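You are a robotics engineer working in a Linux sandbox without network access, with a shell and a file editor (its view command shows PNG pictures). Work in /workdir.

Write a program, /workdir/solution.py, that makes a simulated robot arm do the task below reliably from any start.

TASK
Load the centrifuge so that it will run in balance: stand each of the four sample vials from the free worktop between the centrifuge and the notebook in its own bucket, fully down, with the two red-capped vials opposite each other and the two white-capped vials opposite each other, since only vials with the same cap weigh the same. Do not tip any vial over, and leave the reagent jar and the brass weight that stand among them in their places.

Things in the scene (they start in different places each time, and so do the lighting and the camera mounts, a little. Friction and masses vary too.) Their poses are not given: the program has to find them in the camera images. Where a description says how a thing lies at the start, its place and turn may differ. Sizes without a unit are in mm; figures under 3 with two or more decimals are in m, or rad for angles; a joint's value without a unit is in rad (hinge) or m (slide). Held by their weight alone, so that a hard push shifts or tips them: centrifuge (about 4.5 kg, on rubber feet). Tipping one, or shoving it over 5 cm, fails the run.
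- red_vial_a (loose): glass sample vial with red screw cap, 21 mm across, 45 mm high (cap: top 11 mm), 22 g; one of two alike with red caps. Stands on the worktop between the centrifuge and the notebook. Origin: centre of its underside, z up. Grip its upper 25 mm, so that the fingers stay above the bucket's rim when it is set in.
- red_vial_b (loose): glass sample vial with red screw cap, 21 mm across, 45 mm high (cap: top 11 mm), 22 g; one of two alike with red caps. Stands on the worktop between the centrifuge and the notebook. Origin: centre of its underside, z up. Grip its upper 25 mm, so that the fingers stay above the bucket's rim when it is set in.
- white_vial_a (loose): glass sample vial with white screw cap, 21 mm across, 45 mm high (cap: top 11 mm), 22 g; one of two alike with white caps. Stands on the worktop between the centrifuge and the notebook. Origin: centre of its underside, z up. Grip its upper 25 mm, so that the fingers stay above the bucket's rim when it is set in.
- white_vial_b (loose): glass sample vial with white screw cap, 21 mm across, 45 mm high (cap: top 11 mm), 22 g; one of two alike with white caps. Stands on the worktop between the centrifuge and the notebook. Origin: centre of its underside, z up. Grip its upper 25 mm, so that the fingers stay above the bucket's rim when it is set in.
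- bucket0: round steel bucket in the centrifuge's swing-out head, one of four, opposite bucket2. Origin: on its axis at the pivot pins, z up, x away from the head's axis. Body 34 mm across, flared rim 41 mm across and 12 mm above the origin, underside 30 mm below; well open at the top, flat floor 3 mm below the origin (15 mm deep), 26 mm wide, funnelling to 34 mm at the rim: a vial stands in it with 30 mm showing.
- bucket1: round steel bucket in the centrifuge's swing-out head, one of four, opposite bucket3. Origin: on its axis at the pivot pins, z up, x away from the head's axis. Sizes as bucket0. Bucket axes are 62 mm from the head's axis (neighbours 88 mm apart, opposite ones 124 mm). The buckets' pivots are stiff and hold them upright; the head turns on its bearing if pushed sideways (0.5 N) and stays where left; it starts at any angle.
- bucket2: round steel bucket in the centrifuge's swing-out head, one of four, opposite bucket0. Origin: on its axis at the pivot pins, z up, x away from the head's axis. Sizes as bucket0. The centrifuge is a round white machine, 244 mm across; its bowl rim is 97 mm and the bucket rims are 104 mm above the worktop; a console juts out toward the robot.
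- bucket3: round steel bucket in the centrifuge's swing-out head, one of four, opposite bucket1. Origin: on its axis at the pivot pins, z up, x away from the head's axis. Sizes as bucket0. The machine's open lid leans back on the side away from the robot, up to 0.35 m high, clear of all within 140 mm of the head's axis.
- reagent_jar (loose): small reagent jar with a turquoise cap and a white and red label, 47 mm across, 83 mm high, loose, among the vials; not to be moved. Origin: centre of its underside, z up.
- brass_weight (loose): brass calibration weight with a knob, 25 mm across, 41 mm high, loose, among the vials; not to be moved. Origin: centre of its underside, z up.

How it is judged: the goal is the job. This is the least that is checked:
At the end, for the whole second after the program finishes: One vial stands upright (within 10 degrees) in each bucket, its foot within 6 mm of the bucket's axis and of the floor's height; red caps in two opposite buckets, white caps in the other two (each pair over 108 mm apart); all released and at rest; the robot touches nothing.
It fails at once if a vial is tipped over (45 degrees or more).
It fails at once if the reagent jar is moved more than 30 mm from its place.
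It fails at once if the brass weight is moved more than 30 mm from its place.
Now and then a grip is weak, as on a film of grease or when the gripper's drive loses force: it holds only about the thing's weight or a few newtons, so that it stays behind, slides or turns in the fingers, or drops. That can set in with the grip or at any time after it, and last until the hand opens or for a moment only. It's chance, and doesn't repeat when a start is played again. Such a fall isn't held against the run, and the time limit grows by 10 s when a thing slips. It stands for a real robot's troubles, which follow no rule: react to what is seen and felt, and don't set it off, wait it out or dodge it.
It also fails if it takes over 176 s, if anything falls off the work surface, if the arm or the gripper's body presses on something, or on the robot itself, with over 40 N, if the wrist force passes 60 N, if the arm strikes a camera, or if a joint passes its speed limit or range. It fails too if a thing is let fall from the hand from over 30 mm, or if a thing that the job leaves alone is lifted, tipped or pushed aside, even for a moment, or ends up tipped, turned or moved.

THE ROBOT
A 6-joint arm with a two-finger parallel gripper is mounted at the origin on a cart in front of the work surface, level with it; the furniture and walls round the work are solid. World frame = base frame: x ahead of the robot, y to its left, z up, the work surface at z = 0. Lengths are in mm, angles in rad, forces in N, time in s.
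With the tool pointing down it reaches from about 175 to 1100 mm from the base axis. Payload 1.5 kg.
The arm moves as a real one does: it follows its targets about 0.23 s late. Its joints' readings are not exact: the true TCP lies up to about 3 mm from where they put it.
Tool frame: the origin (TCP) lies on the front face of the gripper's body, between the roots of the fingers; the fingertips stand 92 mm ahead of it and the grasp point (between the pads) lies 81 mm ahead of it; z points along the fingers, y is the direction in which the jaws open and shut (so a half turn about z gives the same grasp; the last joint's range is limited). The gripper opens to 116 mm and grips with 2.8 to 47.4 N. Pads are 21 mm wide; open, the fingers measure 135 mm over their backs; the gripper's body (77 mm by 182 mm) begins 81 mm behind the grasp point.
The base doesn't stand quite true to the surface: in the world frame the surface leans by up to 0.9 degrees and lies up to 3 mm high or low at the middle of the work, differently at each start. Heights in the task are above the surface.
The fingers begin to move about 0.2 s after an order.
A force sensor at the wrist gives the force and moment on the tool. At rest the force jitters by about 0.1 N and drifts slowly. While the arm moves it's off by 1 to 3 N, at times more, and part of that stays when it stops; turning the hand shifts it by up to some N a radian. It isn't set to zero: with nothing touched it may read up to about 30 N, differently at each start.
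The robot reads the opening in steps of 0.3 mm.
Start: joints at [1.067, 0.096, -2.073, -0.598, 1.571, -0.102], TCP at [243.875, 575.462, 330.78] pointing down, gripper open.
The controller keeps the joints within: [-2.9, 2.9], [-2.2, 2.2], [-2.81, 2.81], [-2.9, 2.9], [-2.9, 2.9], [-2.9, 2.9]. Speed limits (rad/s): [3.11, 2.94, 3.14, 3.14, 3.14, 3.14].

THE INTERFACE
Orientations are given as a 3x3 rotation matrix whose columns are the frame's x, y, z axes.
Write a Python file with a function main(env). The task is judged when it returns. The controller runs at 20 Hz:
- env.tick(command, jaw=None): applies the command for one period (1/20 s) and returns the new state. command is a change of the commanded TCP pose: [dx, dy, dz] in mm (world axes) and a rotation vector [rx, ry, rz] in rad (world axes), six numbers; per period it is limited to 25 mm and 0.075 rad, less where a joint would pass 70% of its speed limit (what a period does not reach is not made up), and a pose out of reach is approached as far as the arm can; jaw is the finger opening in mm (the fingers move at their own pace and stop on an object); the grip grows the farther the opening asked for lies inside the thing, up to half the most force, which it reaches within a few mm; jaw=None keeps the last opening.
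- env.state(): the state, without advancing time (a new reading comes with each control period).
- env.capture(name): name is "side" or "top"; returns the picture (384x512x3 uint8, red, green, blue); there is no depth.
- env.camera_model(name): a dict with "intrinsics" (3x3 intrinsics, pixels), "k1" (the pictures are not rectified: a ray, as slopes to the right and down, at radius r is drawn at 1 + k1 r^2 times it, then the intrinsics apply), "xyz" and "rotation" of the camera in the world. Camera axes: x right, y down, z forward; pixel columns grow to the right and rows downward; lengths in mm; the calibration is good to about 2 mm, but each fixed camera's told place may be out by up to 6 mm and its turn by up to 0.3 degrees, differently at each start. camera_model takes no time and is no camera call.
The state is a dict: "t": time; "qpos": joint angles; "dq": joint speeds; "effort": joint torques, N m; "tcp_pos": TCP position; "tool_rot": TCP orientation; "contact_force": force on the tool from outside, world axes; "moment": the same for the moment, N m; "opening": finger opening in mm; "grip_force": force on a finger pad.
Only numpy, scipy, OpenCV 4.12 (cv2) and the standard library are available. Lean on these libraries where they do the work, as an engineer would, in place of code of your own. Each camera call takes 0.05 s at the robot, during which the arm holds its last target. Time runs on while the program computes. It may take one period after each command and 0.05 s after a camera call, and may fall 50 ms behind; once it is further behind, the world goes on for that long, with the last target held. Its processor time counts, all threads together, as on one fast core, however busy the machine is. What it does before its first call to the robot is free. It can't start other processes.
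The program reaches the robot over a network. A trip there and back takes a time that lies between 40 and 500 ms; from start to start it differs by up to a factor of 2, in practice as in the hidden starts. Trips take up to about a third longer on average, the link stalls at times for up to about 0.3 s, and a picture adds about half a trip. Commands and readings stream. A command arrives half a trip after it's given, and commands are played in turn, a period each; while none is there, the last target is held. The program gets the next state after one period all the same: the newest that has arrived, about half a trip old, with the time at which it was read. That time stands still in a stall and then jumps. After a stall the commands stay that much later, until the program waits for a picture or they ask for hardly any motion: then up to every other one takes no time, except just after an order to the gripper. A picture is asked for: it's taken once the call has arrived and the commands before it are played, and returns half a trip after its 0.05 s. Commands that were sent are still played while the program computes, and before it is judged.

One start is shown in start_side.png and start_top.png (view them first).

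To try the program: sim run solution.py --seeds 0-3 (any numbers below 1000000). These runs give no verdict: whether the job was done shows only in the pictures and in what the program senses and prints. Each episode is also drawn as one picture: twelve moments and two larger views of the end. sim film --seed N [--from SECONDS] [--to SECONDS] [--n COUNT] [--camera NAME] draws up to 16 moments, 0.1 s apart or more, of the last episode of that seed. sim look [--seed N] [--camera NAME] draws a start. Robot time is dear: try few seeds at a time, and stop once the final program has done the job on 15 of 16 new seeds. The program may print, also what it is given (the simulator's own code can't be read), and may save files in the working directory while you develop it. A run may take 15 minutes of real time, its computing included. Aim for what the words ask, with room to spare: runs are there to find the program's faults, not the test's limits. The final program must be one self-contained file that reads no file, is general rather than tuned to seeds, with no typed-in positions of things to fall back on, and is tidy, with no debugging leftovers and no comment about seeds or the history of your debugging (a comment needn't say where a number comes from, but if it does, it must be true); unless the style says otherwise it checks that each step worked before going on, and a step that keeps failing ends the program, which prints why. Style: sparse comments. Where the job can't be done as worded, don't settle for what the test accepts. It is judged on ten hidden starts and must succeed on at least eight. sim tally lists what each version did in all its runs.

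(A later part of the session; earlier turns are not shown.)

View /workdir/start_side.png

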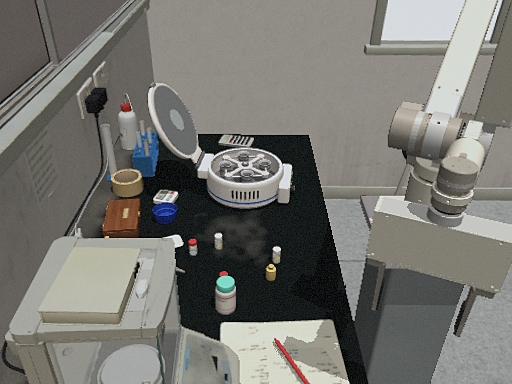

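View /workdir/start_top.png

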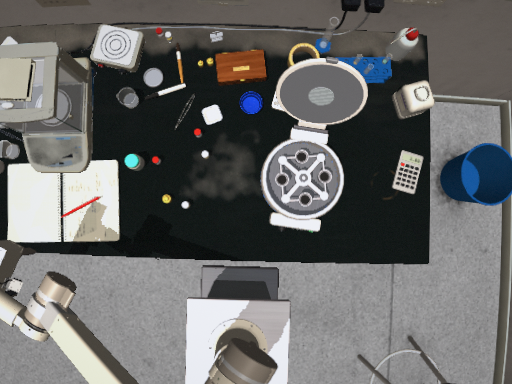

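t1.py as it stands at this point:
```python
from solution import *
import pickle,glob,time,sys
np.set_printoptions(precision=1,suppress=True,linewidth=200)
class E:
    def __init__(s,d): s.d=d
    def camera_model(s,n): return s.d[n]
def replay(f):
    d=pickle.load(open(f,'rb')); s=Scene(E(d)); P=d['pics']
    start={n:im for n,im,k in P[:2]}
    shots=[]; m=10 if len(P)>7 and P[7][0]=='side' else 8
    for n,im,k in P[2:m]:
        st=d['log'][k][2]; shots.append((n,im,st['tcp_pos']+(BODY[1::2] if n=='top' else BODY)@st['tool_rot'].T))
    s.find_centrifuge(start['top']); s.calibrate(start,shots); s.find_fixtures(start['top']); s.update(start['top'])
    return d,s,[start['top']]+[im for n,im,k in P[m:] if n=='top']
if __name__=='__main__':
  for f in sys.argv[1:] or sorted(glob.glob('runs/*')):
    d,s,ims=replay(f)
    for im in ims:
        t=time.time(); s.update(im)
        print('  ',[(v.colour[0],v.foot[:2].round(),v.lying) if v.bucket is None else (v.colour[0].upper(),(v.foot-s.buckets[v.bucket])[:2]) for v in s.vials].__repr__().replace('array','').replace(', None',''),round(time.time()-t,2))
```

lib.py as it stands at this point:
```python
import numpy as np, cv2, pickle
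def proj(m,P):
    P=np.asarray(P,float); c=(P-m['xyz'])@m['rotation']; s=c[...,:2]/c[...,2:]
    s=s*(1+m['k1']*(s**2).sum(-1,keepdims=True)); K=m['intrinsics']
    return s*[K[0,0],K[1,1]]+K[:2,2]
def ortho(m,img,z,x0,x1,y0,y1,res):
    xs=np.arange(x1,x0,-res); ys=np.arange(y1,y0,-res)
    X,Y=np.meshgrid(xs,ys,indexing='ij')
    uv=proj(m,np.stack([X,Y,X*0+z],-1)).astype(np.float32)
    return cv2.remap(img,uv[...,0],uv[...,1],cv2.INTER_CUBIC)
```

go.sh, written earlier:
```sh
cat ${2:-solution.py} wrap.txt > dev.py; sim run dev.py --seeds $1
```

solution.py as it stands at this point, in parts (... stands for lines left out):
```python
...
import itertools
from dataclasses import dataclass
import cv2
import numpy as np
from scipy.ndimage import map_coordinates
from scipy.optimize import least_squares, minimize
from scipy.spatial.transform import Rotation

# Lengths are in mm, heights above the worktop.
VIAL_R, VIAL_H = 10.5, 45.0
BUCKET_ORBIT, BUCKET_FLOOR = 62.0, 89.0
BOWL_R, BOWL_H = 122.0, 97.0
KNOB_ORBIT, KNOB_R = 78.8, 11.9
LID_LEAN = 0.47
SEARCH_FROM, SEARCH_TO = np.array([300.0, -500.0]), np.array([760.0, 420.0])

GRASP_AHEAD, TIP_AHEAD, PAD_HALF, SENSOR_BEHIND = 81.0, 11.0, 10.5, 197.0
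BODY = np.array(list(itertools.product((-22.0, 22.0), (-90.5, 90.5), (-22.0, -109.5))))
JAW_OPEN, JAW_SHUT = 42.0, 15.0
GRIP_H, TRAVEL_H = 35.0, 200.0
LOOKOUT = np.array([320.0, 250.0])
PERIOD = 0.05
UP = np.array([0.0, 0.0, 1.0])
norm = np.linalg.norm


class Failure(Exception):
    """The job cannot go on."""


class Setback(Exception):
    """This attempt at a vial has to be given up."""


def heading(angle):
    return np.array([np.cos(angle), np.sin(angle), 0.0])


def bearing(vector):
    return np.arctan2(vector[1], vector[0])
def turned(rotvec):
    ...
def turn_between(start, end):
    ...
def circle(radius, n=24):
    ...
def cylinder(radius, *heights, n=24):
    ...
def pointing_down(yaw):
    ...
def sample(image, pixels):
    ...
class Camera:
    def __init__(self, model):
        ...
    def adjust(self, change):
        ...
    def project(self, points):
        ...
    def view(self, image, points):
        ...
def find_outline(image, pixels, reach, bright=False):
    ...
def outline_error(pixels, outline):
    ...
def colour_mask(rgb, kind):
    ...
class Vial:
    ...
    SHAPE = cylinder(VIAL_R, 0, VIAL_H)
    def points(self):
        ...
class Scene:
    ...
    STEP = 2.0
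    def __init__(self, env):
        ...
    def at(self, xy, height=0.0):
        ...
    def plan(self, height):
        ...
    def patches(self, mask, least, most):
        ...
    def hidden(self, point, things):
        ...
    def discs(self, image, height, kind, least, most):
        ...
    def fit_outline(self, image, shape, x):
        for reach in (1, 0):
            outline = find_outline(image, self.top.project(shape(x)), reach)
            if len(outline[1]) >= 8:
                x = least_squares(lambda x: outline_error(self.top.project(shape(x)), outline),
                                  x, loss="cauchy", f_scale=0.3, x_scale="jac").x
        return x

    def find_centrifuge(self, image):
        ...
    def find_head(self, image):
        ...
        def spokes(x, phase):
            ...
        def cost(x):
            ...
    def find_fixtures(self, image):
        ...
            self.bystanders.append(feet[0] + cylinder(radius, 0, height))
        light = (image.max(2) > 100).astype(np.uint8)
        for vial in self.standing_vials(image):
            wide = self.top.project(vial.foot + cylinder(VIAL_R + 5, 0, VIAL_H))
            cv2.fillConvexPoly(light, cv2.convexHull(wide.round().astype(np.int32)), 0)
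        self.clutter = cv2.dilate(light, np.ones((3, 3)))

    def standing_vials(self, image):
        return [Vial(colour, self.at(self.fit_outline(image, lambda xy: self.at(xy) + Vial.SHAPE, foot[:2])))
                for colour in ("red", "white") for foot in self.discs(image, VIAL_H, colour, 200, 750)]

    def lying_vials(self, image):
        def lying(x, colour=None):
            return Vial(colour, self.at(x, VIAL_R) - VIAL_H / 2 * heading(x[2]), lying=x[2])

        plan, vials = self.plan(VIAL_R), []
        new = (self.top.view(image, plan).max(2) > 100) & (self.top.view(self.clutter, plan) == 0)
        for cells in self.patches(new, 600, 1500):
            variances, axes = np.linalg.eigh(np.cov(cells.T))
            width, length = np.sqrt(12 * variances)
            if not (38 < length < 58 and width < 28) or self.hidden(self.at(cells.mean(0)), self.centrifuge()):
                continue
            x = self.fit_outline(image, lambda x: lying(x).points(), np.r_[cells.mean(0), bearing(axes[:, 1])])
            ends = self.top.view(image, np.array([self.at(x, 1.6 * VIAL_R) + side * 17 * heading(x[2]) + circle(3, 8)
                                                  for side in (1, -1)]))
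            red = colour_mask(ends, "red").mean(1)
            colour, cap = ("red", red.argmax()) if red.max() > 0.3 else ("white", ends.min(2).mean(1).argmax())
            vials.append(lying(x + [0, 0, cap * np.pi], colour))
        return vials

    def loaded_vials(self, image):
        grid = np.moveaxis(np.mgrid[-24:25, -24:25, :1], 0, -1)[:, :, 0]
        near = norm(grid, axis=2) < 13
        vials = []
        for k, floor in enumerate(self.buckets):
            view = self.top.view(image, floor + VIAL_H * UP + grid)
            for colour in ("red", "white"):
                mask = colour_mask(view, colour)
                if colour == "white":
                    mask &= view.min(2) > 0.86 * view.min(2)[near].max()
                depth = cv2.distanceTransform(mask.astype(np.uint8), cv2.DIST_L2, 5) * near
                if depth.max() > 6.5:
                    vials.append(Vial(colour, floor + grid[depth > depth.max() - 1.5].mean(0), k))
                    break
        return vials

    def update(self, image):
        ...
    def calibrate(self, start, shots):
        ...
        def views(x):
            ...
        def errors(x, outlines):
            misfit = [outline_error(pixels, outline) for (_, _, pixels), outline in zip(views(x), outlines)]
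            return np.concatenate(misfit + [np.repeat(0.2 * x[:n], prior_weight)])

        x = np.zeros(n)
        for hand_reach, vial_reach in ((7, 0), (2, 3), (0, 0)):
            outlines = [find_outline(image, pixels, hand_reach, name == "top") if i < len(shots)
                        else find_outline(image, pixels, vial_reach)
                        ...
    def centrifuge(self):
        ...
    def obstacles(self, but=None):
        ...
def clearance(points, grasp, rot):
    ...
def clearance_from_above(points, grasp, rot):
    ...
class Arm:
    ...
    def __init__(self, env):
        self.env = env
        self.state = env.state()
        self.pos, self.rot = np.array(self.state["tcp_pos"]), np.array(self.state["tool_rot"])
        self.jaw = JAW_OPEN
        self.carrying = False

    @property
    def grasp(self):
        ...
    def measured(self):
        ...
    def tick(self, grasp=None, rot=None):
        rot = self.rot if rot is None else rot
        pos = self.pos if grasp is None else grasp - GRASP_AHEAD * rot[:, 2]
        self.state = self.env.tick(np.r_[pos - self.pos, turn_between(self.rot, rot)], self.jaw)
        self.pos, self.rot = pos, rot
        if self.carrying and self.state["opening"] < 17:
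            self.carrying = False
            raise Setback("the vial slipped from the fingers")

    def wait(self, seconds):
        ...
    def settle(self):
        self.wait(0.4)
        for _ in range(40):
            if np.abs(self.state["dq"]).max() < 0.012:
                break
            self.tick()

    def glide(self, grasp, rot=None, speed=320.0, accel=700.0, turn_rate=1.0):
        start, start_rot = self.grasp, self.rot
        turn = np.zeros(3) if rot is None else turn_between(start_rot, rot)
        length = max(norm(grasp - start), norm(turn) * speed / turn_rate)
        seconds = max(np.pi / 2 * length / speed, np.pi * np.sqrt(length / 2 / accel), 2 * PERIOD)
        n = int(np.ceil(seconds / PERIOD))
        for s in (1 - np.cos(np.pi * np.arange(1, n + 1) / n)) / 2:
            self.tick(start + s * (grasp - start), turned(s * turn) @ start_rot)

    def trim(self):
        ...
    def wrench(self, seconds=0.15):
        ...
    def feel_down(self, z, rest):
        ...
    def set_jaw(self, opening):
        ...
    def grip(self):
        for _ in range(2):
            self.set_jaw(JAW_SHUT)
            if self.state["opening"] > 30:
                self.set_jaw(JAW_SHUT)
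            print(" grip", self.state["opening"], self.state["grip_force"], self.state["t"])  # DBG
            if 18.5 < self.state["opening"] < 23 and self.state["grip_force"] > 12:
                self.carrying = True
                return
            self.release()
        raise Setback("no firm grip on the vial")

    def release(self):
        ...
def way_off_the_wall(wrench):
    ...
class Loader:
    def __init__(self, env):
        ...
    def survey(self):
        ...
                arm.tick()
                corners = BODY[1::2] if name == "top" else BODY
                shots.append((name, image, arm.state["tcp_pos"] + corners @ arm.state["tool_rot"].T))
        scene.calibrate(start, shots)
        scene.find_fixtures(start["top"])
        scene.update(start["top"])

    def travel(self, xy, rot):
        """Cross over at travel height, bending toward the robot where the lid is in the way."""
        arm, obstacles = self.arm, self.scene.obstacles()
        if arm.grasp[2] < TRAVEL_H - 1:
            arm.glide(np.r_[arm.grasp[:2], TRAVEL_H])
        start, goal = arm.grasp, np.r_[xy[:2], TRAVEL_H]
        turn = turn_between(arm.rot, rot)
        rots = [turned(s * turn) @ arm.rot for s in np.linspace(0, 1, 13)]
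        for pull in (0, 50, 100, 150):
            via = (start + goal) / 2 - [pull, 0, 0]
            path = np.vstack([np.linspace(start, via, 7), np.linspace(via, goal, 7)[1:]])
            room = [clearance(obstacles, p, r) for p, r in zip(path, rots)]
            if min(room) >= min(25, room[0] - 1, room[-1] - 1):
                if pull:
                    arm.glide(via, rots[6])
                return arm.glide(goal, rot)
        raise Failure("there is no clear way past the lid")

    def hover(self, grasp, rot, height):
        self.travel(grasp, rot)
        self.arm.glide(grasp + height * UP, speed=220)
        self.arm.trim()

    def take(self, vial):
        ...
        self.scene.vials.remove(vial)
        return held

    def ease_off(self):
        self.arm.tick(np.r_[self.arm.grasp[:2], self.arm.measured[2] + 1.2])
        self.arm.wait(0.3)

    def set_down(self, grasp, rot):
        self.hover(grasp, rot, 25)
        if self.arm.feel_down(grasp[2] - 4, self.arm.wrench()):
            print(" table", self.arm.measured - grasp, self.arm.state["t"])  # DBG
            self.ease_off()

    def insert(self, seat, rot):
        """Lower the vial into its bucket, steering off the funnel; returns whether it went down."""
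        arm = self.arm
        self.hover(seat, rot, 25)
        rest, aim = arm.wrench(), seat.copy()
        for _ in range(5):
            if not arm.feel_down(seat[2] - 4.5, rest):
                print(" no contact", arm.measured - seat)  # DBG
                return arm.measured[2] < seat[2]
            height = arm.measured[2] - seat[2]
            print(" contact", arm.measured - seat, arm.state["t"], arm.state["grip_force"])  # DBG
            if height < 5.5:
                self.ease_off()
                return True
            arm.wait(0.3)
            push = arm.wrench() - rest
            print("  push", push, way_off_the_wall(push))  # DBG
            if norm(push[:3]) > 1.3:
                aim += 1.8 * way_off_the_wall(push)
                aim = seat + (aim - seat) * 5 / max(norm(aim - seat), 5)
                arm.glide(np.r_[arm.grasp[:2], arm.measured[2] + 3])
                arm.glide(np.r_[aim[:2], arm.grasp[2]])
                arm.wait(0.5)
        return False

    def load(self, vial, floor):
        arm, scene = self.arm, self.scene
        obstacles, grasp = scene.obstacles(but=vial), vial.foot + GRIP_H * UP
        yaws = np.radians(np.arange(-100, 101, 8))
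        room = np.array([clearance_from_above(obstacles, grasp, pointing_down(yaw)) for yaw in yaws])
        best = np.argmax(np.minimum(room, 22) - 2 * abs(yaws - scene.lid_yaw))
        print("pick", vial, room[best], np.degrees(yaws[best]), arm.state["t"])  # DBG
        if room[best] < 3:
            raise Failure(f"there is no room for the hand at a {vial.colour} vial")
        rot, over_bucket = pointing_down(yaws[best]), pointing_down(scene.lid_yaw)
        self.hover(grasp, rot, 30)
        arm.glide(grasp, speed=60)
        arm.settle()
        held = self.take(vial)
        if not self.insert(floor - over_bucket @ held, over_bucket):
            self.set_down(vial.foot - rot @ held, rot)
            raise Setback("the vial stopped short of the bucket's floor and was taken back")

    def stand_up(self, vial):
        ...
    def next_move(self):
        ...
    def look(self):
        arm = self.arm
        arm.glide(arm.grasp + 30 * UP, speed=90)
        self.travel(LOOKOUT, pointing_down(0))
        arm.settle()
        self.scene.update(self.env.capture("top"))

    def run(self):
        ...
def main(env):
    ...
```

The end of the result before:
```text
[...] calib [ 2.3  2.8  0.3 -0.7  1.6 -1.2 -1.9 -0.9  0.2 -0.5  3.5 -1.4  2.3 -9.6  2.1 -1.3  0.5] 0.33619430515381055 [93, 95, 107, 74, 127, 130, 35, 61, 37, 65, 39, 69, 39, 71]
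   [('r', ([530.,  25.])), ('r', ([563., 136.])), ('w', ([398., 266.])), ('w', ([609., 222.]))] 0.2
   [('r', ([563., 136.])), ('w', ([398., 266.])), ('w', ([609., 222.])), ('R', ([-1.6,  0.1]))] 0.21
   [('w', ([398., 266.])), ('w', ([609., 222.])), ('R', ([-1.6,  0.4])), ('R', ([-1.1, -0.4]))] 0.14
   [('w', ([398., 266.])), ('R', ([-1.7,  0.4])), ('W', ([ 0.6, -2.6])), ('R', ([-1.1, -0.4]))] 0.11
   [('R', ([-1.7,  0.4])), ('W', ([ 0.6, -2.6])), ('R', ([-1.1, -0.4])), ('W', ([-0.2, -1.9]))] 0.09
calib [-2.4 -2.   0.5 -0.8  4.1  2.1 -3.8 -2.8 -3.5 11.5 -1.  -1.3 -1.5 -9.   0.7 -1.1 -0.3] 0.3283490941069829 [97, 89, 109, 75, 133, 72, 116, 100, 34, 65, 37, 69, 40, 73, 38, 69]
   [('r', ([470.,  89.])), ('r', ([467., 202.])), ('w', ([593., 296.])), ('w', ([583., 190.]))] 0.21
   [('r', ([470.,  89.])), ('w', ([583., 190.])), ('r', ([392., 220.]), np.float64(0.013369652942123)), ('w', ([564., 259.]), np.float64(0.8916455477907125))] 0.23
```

```bash
cd /workdir; cat > t2.py <<'E'
from t1 import *
import io,contextlib
def cen(s,im,v):
    grid=np.moveaxis(np.mgrid[-18:19,-18:19,:1],0,-1)[:,:,0]
    view=s.top.view(im,v.foot+VIAL_H*UP+grid).astype(float)
    val=view[...,0]-view[...,1:].max(2) if v.colour=='red' else view[...,2]
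    val=val*(norm(grid,axis=2)<16)
    w=np.maximum(val/val.max()-(.4 if v.colour=='red' else .6),0)
    return (grid*w[...,None]).sum((0,1))[:2]/w.sum()
for f in sorted(glob.glob('runs/*')):
    with contextlib.redirect_stdout(io.StringIO()): d,s,ims=replay(f)
    R={}
    for im in ims:
        s.update(im)
        for v in s.vials:
            if v.bucket is None and v.lying is None:
                k=next((k for k in R if norm(np.array(k[1:])-v.foot[:2])<10),(v.colour,*v.foot[:2].round().tolist()))
                R.setdefault(k,[]).append((v.foot[:2]-k[1:],v.foot[:2]-k[1:]+cen(s,im,v)))
    print(f)
    for k,r in R.items(): r=np.array(r); print('  ',k,'outline',*r[:,0],'| centroid',*r[:,1])
E
python3 t2.py
```

```text
runs/215655_410.88.pkl
   ('red', 618.0, 154.0) outline [-0.2  0.3] [-0.1  0.3] [-0.1  0.3] | centroid [-1.1 -0.2] [-1.1 -0.2] [-1.1 -0.2]
   ('red', 398.0, 170.0) outline [ 0.1 -0.2] [ 0.1 -0.2] | centroid [ 0.2 -0.7] [ 0.2 -0.7]
   ('white', 516.0, -17.0) outline [-0.3  0.3] | centroid [-1.6  0.6]
   ('white', 521.0, 325.0) outline [-0.3  0.2] [-0.3  0.2] [-0.2  0.2] [-0.3  0.2] | centroid [-0.8 -1.4] [-0.9 -1.4] [-0.9 -1.4] [-0.9 -1.4]
runs/215656_427.56.pkl
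   ('red', 544.0, 82.0) outline [-0.4 -0.2] | centroid [-1.2 -1.5]
   ('red', 589.0, 283.0) outline [-0.  -0.1] [-0.  -0.1] [-0.1 -0.1] | centroid [ 0.2 -0.9] [ 0.2 -0.9] [ 0.2 -0.9]
   ('white', 628.0, 166.0) outline [0.2 0.1] [0.1 0.1] | centroid [-1.4 -1.5] [-1.4 -1.5]
   ('white', 525.0, 344.0) outline [0.  0.4] [0.  0.4] [0.  0.4] [0.  0.4] | centroid [-0.5 -1.6] [-0.5 -1.6] [-0.5 -1.6] [-0.5 -1.6]
runs/215806_392.83.pkl
   ('red', 590.0, 238.0) outline [0.5 0.2] | centroid [-0.3 -0.2]
   ('red', 484.0, 275.0) outline [-0.5  0.1] | centroid [-0.7 -0.1]
   ('white', 558.0, 100.0) outline [-0.2  0. ] | centroid [-1.2 -0.4]
   ('white', 580.0, 295.0) outline [-0.   0.1] | centroid [-0.9 -0.8]
runs/215909_387.30.pkl
   ('red', 542.0, 220.0) outline [-0.4 -0.4] [-0.5 -0.4] [-0.4 -0.4] | centroid [-1.2 -0.9] [-1.2 -0.9] [-1.2 -0.9]
   ('red', 600.0, 9.0) outline [ 0.  -0.5] | centroid [-0.8 -0.6]
   ('white', 573.0, 301.0) outline [-0.4  0.2] [-0.4  0.2] [-0.4  0.2] [-0.4  0.2] | centroid [-1.1 -0.5] [-1.1 -0.5] [-1.1 -0.5] [-1.1 -0.6]
   ('white', 556.0, 91.0) outline [-0.1 -0.5] [-0.1 -0.5] | centroid [-0.9 -1. ] [-0.9 -1. ]
runs/215915_390.81.pkl
   ('red', 505.0, 11.0) outline [ 0.4 -0.2] | centroid [-0.5 -0.5]
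   ('red', 605.0, 279.0) outline [ 0.  -0.3] [-0.  -0.3] [ 0.  -0.3] [-0.  -0.3] | centroid [-0.5 -0.5] [-0.5 -0.5] [-0.5 -0.5] [-0.5 -0.5]
   ('white', 518.0, 211.0) outline [ 0.2 -0.2] [2.3 3.4] | centroid [-0.7 -1.5] [-0.7 -1.5]
   ('white', 467.0, 210.0) outline [-0.3 -0.4] [-0.3 -0.4] [-0.3 -0.4] | centroid [-0.9 -1.8] [-0.9 -1.8] [-0.9 -1.8]
runs/215944_409.85.pkl
   ('red', 669.0, -36.0) outline [ 0.  -0.3] | centroid [-0.7 -0.1]
   ('red', 583.0, 315.0) outline [0.5 0.2] [0.5 0.2] [0.5 0.2] [0.5 0.2] | centroid [-0.1 -1.3] [-0.1 -1.3] [-0.1 -1.3] [-0.2 -1.3]
   ('white', 449.0, 26.0) outline [-0.2 -0.2] [-0.2 -0.2] | centroid [-0.5 -0.9] [-0.5 -0.9]
   ('white', 437.0, 300.0) outline [-0.4  0.1] [-0.4 -0. ] [-0.4  0. ] | centroid [-0.4 -1. ] [-0.4 -1. ] [-0.4 -1. ]
runs/215946_424.71.pkl
   ('red', 463.0, 218.0) outline [ 0.2 -0.3] [ 0.2 -0.2] [ 1.6 -0.9] | centroid [ 0.2 -0.6] [ 0.2 -0.7] [ 1.5 -1.4]
   ('red', 541.0, 252.0) outline [-0.3  0.3] [-0.3  0.5] [-0.2  0.5] [-0.3  0.5] | centroid [-1.  -0.7] [-1.  -0.7] [-1.  -0.7] [-1.  -0.7]
   ('white', 652.0, 247.0) outline [0.3 0.2] [0.3 0.2] [0.3 0.3] [0.3 0.2] [0.3 0.2] | centroid [-0.3 -0.2] [-0.3 -0.2] [-0.3 -0.2] [-0.3 -0.2] [-0.3 -0.2]
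   ('white', 598.0, 192.0) outline [0.1 0.3] | centroid [-0.8 -0.5]
runs/216048_401.87.pkl
   ('red', 503.0, 23.0) outline [0.2 0.1] | centroid [-0.6 -0.1]
   ('red', 424.0, 305.0) outline [ 0.2 -0.4] [ 0.2 -0.4] [ 0.2 -0.3] [ 0.2 -0.4] | centroid [ 0.2 -1.1] [ 0.2 -1.1] [ 0.2 -1.1] [ 0.2 -1.1]
   ('white', 494.0, 101.0) outline [-0. -0.] [-0. -0.] | centroid [-0.5 -0.6] [-0.5 -0.6]
   ('white', 586.0, 268.0) outline [0.4 0.3] [0.4 0.3] [0.4 0.3] | centroid [-0.1 -0.1] [-0.1 -0.1] [-0.1 -0.1]
runs/216051_393.13.pkl
   ('red', 530.0, 25.0) outline [0.1 0.2] | centroid [-0.6 -0.2]
   ('red', 563.0, 136.0) outline [ 0.3 -0.1] [ 0.3 -0.1] | centroid [-0.1 -0.3] [-0.1 -0.3]
   ('white', 398.0, 266.0) outline [-0.4  0.2] [-0.4  0.2] [-0.4  0.1] [-0.4  0.1] | centroid [-0.3 -0.7] [-0.3 -0.7] [-0.3 -0.7] [-0.3 -0.7]
   ('white', 609.0, 222.0) outline [0.2 0.5] [0.  0.4] [0.2 0.5] | centroid [-0.9 -0.7] [-0.9 -0.7] [-0.9 -0.8]
runs/216815_398.76.pkl
   ('red', 470.0, 89.0) outline [-0.2 -0.3] [-0.2 -0.3] | centroid [-0.5 -0.7] [-0.5 -0.6]
   ('red', 467.0, 202.0) outline [-0.2  0.4] | centroid [-0.6 -0.6]
   ('white', 593.0, 296.0) outline [0.1 0.3] | centroid [-1.1 -1.6]
   ('white', 583.0, 190.0) outline [-0.1  0.3] [0.  0.4] | centroid [-1.2 -0.9] [-1.2 -0.9]
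```

```bash
cd /workdir; python3 - <<'E'
s=open('solution.py').read()
def rep(a,b):
    global s
    assert s.count(a)==1,a
    s=s.replace(a,b)
def between(a,b,new):
    global s
    i=s.index(a); j=s.index(b,i); s=s[:i]+new+s[j:]
rep('''        for reach in (1, 0):
            outline = find_outline(image, self.top.project(shape(x)), reach)''','''        for _ in range(2):
            outline = find_outline(image, self.top.project(shape(x)), 0)''')
between('    def standing_vials','    def lying_vials','''    def standing_vials(self, image):
        vials = []
        for colour in ("red", "white"):
            for foot in self.discs(image, VIAL_H, colour, 200, 750):
                view = self.top.view(image, foot + VIAL_H * UP + CAP_GRID).astype(float)
                cap = view[..., 0] - view[..., 1:].max(2) if colour == "red" else view[..., 2]
                cap *= norm(CAP_GRID, axis=2) < 16
                weights = np.maximum(cap / cap.max() - (0.4 if colour == "red" else 0.6), 0)
                by_cap = foot[:2] + np.average(CAP_GRID.reshape(-1, 3), 0, weights.ravel())[:2]
                by_outline = self.fit_outline(image, lambda xy: self.at(xy) + Vial.SHAPE, by_cap)
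                agree = norm(by_outline - by_cap) < 3
                vials.append(Vial(colour, self.at((by_cap + by_outline) / 2 if agree else by_cap)))
        return vials

''')
rep('''        grid = np.moveaxis(np.mgrid[-24:25, -24:25, :1], 0, -1)[:, :, 0]
        near = norm(grid, axis=2) < 13''','''        near = norm(CAP_GRID, axis=2) < 13''')
rep('floor + VIAL_H * UP + grid)','floor + VIAL_H * UP + CAP_GRID)')
rep('floor + grid[depth','floor + CAP_GRID[depth')
rep('''np.array([760.0, 420.0])
''','''np.array([760.0, 420.0])
CAP_GRID = np.moveaxis(np.mgrid[-24:25, -24:25, :1], 0, -1)[:, :, 0]
''')
rep('find_outline(image, pixels, vial_reach)','find_outline(image, pixels, vial_reach if name == "side" else 0)')
open('solution.py','w').write(s)
E
python3 t2.py | grep -A4 215915
# recovery test: lay two vials down, then run the ordinary loop
cat > lay.txt <<'E'

_survey=Loader.survey
def survey(L):
    _survey(L); arm,sc=L.arm,L.scene
    rng=np.random.default_rng(int(L.scene.top.xyz[0]*100)); vial=None
    for yaw,tl in LAY:
        vial=next(v for v in sc.vials if v.lying is None and (vial is None or v.colour!=vial.colour))
        ob=sc.obstacles(but=vial); g=vial.foot+GRIP_H*UP
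        rot=max((pointing_down(y) for y in np.arange(-1.5,1.6,.3)),key=lambda r:min(clearance_from_above(ob,g,r),20)+r[0,0])
        L.hover(g,rot,30); arm.glide(g,speed=60); arm.settle(); L.take(vial)
        rot=pointing_down(yaw)@turned([0,tl,0])
        G=[np.array([a,b],float) for a in range(480,600,30) for b in range(30,270,30)]
        xy=max(G,key=lambda p:min(clearance_from_above(ob,sc.at(p,36),rot),norm(ob[:,:2]-p,axis=1).min()-30))
        L.travel(xy,rot); arm.trim(); arm.glide(sc.at(xy,36),speed=200); arm.settle(); arm.release(); L.look()
    sc.vials=[v for v in sc.vials if v.lying is not None]+[v for v in sc.vials if v.lying is None]
    for _ in LAY:
        L.stand_up(next(v for v in sc.vials if v.lying is not None)); arm.release(); L.look(); print(sc.vials)
    raise Failure('test over')
Loader.survey=survey
E
(cat solution.py; echo 'LAY=[(0.2,-.9),(1.9,.75)]'; cat lay.txt) > x2.py; sh go.sh 10 x2.py
```

```text
runs/215915_390.81.pkl
   ('red', 505.0, 11.0) outline [-0.  -0.4] | centroid [-0.5 -0.5]
   ('red', 605.0, 279.0) outline [-0.2 -0.4] [-0.2 -0.4] [-0.2 -0.4] [-0.2 -0.4] | centroid [-0.4 -0.5] [-0.4 -0.5] [-0.4 -0.5] [-0.5 -0.5]
   ('white', 518.0, 210.0) outline [-0.2  0.1] [-0.2  0.1] | centroid [-0.7 -0.5] [-0.7 -0.5]
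   ('white', 466.0, 209.0) outline [ 0.4 -0.1] [ 0.4 -0.1] [ 0.4 -0.1] | centroid [ 0.2 -0.8] [ 0.2 -0.8] [ 0.1 -0.8]
seed 10: stopped at 61.08 s: the program stopped with an error, or used up its computing time (61.08 s, 0.78 s of it while the program computed)
  peaks (forces smoothed over 0.04 s; joint_speed as a share of its limit): {'wrist_N': 0.95, 'joint_speed': 0.47}
  printed:
    Traceback (most recent call last):
      File "/workdir/dev.py", line 729, in main
        try: _main(r)
             ~~~~~^^^
      File "/workdir/dev.py", line 692, in main
        Loader(env).run()
        ~~~~~~~~~~~~~~~^^
      File "/workdir/dev.py", line 669, in run
        self.survey()
        ~~~~~~~~~~~^^
      File "/workdir/dev.py", line 712, in survey
        L.stand_up(next(v for v in sc.vials if v.lying is not None)); arm.release(); L.look(); print(sc.vials)
        ~~~~~~~~~~^^^^^^^^^^^^^^^^^^^^^^^^^^^^^^^^^^^^^^^^^^^^^^^^^^
      File "/workdir/dev.py", line 639, in stand_up
        self.travel(spot - end @ held, end)
        ~~~~~~~~~~~^^^^^^^^^^^^^^^^^^^^^^^^
      File "/workdir/dev.py", line 532, in travel
        return arm.glide(goal, rot)
               ~~~~~~~~~^^^^^^^^^^^
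      File "/workdir/dev.py", line 418, in glide
        self.tick(start + s * (grasp - start), turned(s * turn) @ start_rot)
        ~~~~~~~~~^^^^^^^^^^^^^^^^^^^^^^^^^^^^^^^^^^^^^^^^^^^^^^^^^^^^^^^^^^^
      File "/workdir/dev.py", line 397, in tick
        raise Setback("the vial slipped from the fingers")
    program.Setback: the vial slipped from the fingers
    calib [ 1.4  1.3  0.9 -2.9  1.6  1.2 -4.9 -1.8 -4.1  6.2 -1.3 -0.9  0.3 -6.5  6.8  0.   5.2] 0.32019040534831333 [100, 98, 111, 56, 136, 61, 102, 105, 36, 67, 36, 68, 38, 66, 33, 61]
     grip 20.52 23.699038340782863 21.5833
     grip 20.178 23.700107898909888 38.0083
    stand Vial(colour='red', foot=array([454.65, 114.76,  17.7 ]), bucket=None, lying=np.float64(0.22019534896374449)) True 38.423576944835524 [430.   240.     7.83] 51.4083
     grip 20.178 23.70021698065102 58.925
    runs/217315_414.01.pkl
seed 10 drawn, picture: /workdir/pics/film_24_10.png
1 run
```

```bash
cd /workdir; python3 -c "
from lib import *
np.set_printoptions(precision=2,suppress=True)
d=pickle.load(open('runs/217315_414.01.pkl','rb'))
for c,j,s in d['log'][::2]:
  if 57.5<s['t']: print(round(s['t'],2),(s['tcp_pos']+81*s['tool_rot'][:,2]).round(1),s['tool_rot'][:,2],s['contact_force'],s['opening'].__round__(1),round(s['grip_force'],1))
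"; sim film --seed 10 --from 57.5 --to 61.1 --n 8 --camera side
```

View /workdir/pics/film_24_10.png

```text
57.58 [479.7 120.3  27.9] [-0.65 -0.15 -0.74] [1.93 8.79 5.67] 42.1 0.0
57.68 [479.7 120.3  27. ] [-0.65 -0.15 -0.74] [1.97 8.21 5.71] 42.1 0.0
57.78 [479.1 120.3  26. ] [-0.65 -0.15 -0.74] [1.46 8.45 5.43] 42.1 0.0
57.88 [479.1 120.2  25.2] [-0.65 -0.15 -0.74] [1.61 8.69 5.18] 42.1 0.0
57.98 [479.1 120.3  24.6] [-0.65 -0.15 -0.74] [1.55 8.4  5.4 ] 42.1 0.0
58.08 [479.1 120.3  24.4] [-0.65 -0.15 -0.74] [1.83 8.67 5.17] 42.1 0.0
58.18 [479.2 120.3  24.3] [-0.65 -0.15 -0.74] [1.64 8.47 5.42] 42.1 0.0
58.28 [479.2 120.3  24.3] [-0.65 -0.15 -0.74] [1.78 8.39 5.33] 42.1 0.0
58.37 [479.2 120.3  24.3] [-0.65 -0.15 -0.74] [1.76 8.58 5.4 ] 42.1 0.0
58.47 [479.2 120.3  24.2] [-0.65 -0.15 -0.74] [1.82 8.51 5.28] 42.1 0.0
58.58 [479.2 120.3  24.3] [-0.65 -0.15 -0.74] [1.83 8.54 5.39] 38.3 0.0
58.68 [479.2 120.3  24.2] [-0.65 -0.15 -0.74] [1.82 8.51 5.36] 25.7 0.0
58.77 [479.2 120.3  24.2] [-0.65 -0.15 -0.74] [1.75 8.48 5.91] 20.2 23.7
58.85 [479.2 120.3  24.2] [-0.65 -0.15 -0.74] [1.79 8.51 5.8 ] 20.2 23.7
58.96 [479.2 120.3  24.2] [-0.65 -0.15 -0.74] [1.65 8.5  5.76] 20.2 23.7
59.08 [479.2 120.3  24.2] [-0.65 -0.15 -0.74] [1.73 8.47 5.84] 20.2 23.7
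59.18 [479.1 120.3  24.2] [-0.65 -0.15 -0.74] [1.74 8.46 5.77] 20.2 23.7
59.28 [479.2 120.3  24.2] [-0.65 -0.15 -0.74] [1.73 8.49 5.77] 20.2 23.7
59.38 [478.4 120.1  26.5] [-0.65 -0.15 -0.74] [1.59 8.9  5.14] 20.2 23.7
59.47 [476.9 119.9  34. ] [-0.66 -0.15 -0.74] [ 1.43 10.23  3.97] 20.2 23.7
59.58 [475.6 119.8  51.3] [-0.66 -0.15 -0.74] [2.22 9.02 4.63] 20.2 23.7
59.68 [476.2 119.8  70.3] [-0.66 -0.15 -0.74] [1.95 9.31 3.71] 20.2 23.7
59.77 [476.8 119.9  89.8] [-0.66 -0.15 -0.74] [1.81 8.99 4.16] 20.2 23.7
59.88 [477.3 120.  114.1] [-0.65 -0.15 -0.74] [2.22 8.19 4.92] 20.2 23.7
59.95 [477.7 120.1 128.5] [-0.65 -0.15 -0.74] [2.02 8.99 4.58] 20.2 23.7
60.08 [477.8 120.1 154.6] [-0.65 -0.15 -0.74] [0.74 9.15 4.51] 20.2 23.7
60.16 [477.9 120.1 167.5] [-0.65 -0.15 -0.74] [1.88 9.61 5.83] 20.2 23.7
60.28 [478.3 120.2 184.3] [-0.65 -0.15 -0.74] [3.13 9.24 5.51] 20.2 23.7
60.38 [479.1 120.2 192.3] [-0.65 -0.15 -0.75] [1.99 8.92 5.18] 20.9 2.0
60.48 [479.3 120.3 195.7] [-0.65 -0.15 -0.75] [1.71 9.03 4.84] 17.1 22.7
picture: /workdir/pics/part_2_10.png
```

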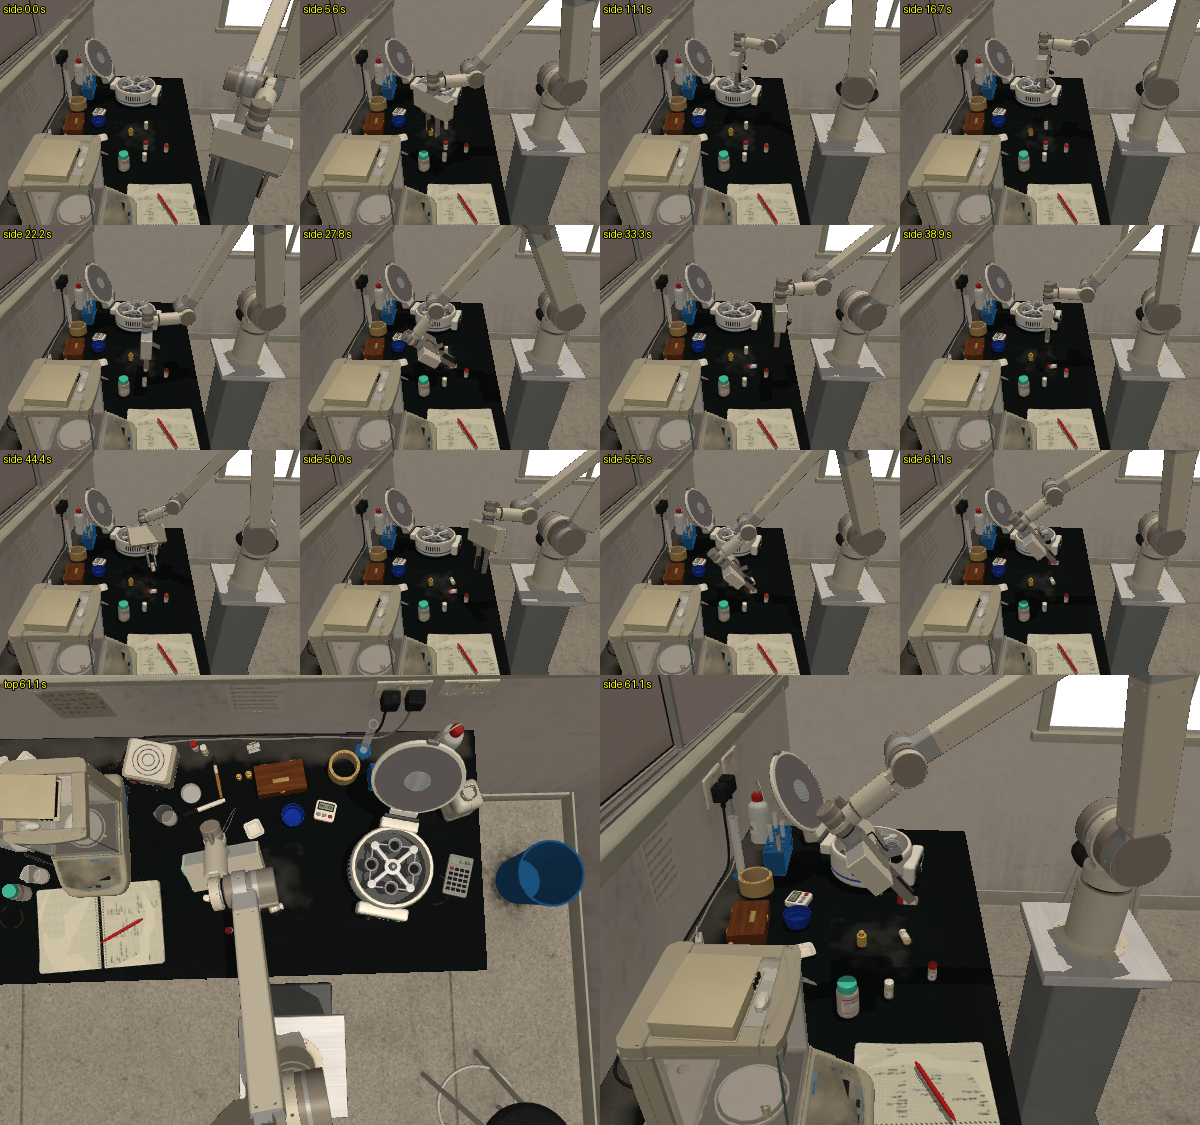

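```bash
cd /workdir; python3 - <<'E'
s=open('solution.py').read()
def rep(a,b):
    global s
    assert s.count(a)==1,a
    s=s.replace(a,b)
def between(a,b,new):
    global s
    i=s.index(a); j=s.index(b,i); s=s[:i]+new+s[j:]
rep('JAW_OPEN, JAW_SHUT = 42.0, 15.0','JAW_OPEN, JAW_SHUT = 42.0, 10.0')
rep('''def heading(angle)''','''class Loosened(Exception):
    """The grip has given, but the vial is still between the fingers."""


def heading(angle)''')
rep('''        self.carrying = False

    @property
    def grasp''','''        self.carrying = self.loosened = False

    @property
    def grasp''')
between('        if self.carrying and self.state["opening"] < 17','    def wait(','''        if self.carrying and not self.firm():
            if not self.loosened: print(" LOOSE", self.state["t"], self.state["opening"], self.state["grip_force"], self.measured)  # DBG
            self.loosened = True
            if self.state["opening"] < JAW_SHUT + 1.5 and self.state["grip_force"] < 1:
                self.carrying = False
                raise Setback("the vial slipped from the fingers")

    def firm(self):
        return 18.5 < self.state["opening"] < 23 and self.state["grip_force"] > 12

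''')
between('    def glide(','    def trim(','''    def glide(self, grasp, rot=None, speed=320.0, abort=lambda: False):
        start, start_rot = self.grasp, self.rot
        turn = np.zeros(3) if rot is None else turn_between(start_rot, rot)
        length = max(norm(grasp - start), norm(turn) * speed / TURN_RATE)
        seconds = max(np.pi / 2 * length / speed, np.pi * np.sqrt(length / 2 / ACCELERATION), 2 * PERIOD)
        n = int(np.ceil(seconds / PERIOD))
        for s in (1 - np.cos(np.pi * np.arange(1, n + 1) / n)) / 2:
            before = self.grasp
            self.tick(start + s * (grasp - start), turned(s * turn) @ start_rot)
            if abort():
                step = self.grasp - before
                for share in (0.8, 0.6, 0.4, 0.2):
                    self.tick(self.grasp + share * step)
                raise Loosened

''')
rep('PERIOD = 0.05\n','PERIOD, ACCELERATION, TURN_RATE = 0.05, 700.0, 1.0\n')
rep('''            if 18.5 < self.state["opening"] < 23 and self.state["grip_force"] > 12:
                self.carrying = True
''','''            if self.firm():
                self.carrying, self.loosened = True, False
''')
rep('def travel(self, xy, rot):','def travel(self, xy, rot, abort=lambda: False):')
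rep('arm.glide(np.r_[arm.grasp[:2], TRAVEL_H])','arm.glide(np.r_[arm.grasp[:2], TRAVEL_H], abort=abort)')
rep('arm.glide(via, rots[6])','arm.glide(via, rots[6], abort=abort)')
rep('return arm.glide(goal, rot)','return arm.glide(goal, rot, abort=abort)')
rep('''        self.travel(grasp, rot)
        self.arm.glide(grasp + height * UP, speed=220)
        self.arm.trim()
''','''        arm = self.arm
        if norm((arm.grasp - grasp)[:2]) > 4 or norm(turn_between(arm.rot, rot)) > 0.03:
            self.travel(grasp, rot)
        arm.glide(grasp + height * UP, rot, speed=220)
        arm.trim()
''')
between('    def set_down(','    def insert(','''    def set_down(self, grasp, rot, overshoot=4.0):
        self.hover(grasp, rot, 25)
        if self.arm.feel_down(grasp[2] - overshoot, self.arm.wrench()):
            print(" table", self.arm.measured - grasp, self.arm.state["t"])  # DBG
            self.ease_off()

    def carry(self, xy, rot, overshoot):
        """Carry the vial over `xy`, or put it back if the grip gives before it is over the bowl."""
        arm = self.arm
        home = arm.grasp, arm.rot
        try:
            self.travel(xy, rot, lambda: arm.loosened and norm((arm.grasp - self.scene.hub)[:2]) > BOWL_R)
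        except Loosened:
            self.set_down(*home, overshoot)
            raise Setback("the grip gave, so the vial was put back") from None

''')
rep('''        if not self.insert(floor - over_bucket @ held, over_bucket):
''','''        seat = floor - over_bucket @ held
        self.carry(seat, over_bucket, overshoot=4.0)
        if not self.insert(seat, over_bucket):
''')
rep('''        self.travel(spot - end @ held, end)
''','''        self.carry(spot - end @ held, end, overshoot=0.0)
''')
open('solution.py','w').write(s)
s=open('lay.txt').read()
s=s.replace('''    for _ in LAY:
        L.stand_up(next(v for v in sc.vials if v.lying is not None)); arm.release(); L.look(); print(sc.vials)
''','''    while any(v.lying is not None for v in sc.vials) and arm.state['t']<140:
        try: L.stand_up(next(v for v in sc.vials if v.lying is not None))
        except Setback as e: print(e)
        arm.release(); L.look(); print(arm.state['t'],sc.vials)
''')
open('lay.txt','w').write(s)
E
(cat solution.py; echo 'LAY=[(0.2,-.9),(1.9,.75)]'; cat lay.txt) > x2.py; sh go.sh 10 x2.py
```

```text
seed 10: ran (103.67 s, 1.05 s of it while the program computed)
  peaks (forces smoothed over 0.04 s; joint_speed as a share of its limit): {'wrist_N': 17.76, 'joint_speed': 0.47}
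  printed:
    calib [ 1.4  1.3  0.9 -2.9  1.6  1.2 -4.9 -1.8 -4.1  6.2 -1.3 -0.9  0.3 -6.5  6.8  0.   5.2] 0.32019040534831333 [100, 98, 111, 56, 136, 61, 102, 105, 36, 67, 36, 68, 38, 66, 33, 61]
     grip 20.52 23.697633216434042 21.725
     grip 20.178 23.699928051753574 38.0167
     LOOSE 38.8167 20.862000000000002 3.1053975597023964 [504.64   8.75  93.97]
    stand Vial(colour='red', foot=array([450.98, 114.26,  17.7 ]), bucket=None, lying=np.float64(0.19018831112644463)) True 38.45203551301877 [430.   240.     7.83] 51.4583
     grip 20.178 23.66865553893149 58.925
    75.6667 [Vial(colour='red', foot=array([430.29, 237.95,   7.81]), bucket=None, lying=None), Vial(colour='red', foot=array([413.09, 179.32,   7.51]), bucket=None, lying=None), Vial(colour='white', foot=array([509.16, 241.19,   7.83]), bucket=None, lying=None), Vial(colour='white', foot=array([467.9 ,  60.18,  17.29]), bucket=None, lying=np.float64(5.031210161740967))]
    stand Vial(colour='white', foot=array([467.9 ,  60.18,  17.29]), bucket=None, lying=np.float64(5.031210161740967)) False 29.18056198327936 [520.   120.     7.21] 75.6667
     grip 20.178 23.672387609258294 84.7167
     table [-0.74 -0.   -3.41] 96.0667
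    101.5417 [Vial(colour='red', foot=array([413.08, 179.34,   7.51]), bucket=None, lying=None), Vial(colour='red', foot=array([430.3 , 237.96,   7.81]), bucket=None, lying=None), Vial(colour='white', foot=array([509.16, 241.19,   7.83]), bucket=None, lying=None), Vial(colour='white', foot=array([514.51, 119.78,   7.21]), bucket=None, lying=None)]
    Stopped: test over.
    runs/217577_414.01.pkl
seed 10 drawn, picture: /workdir/pics/film_25_10.png
1 run
```

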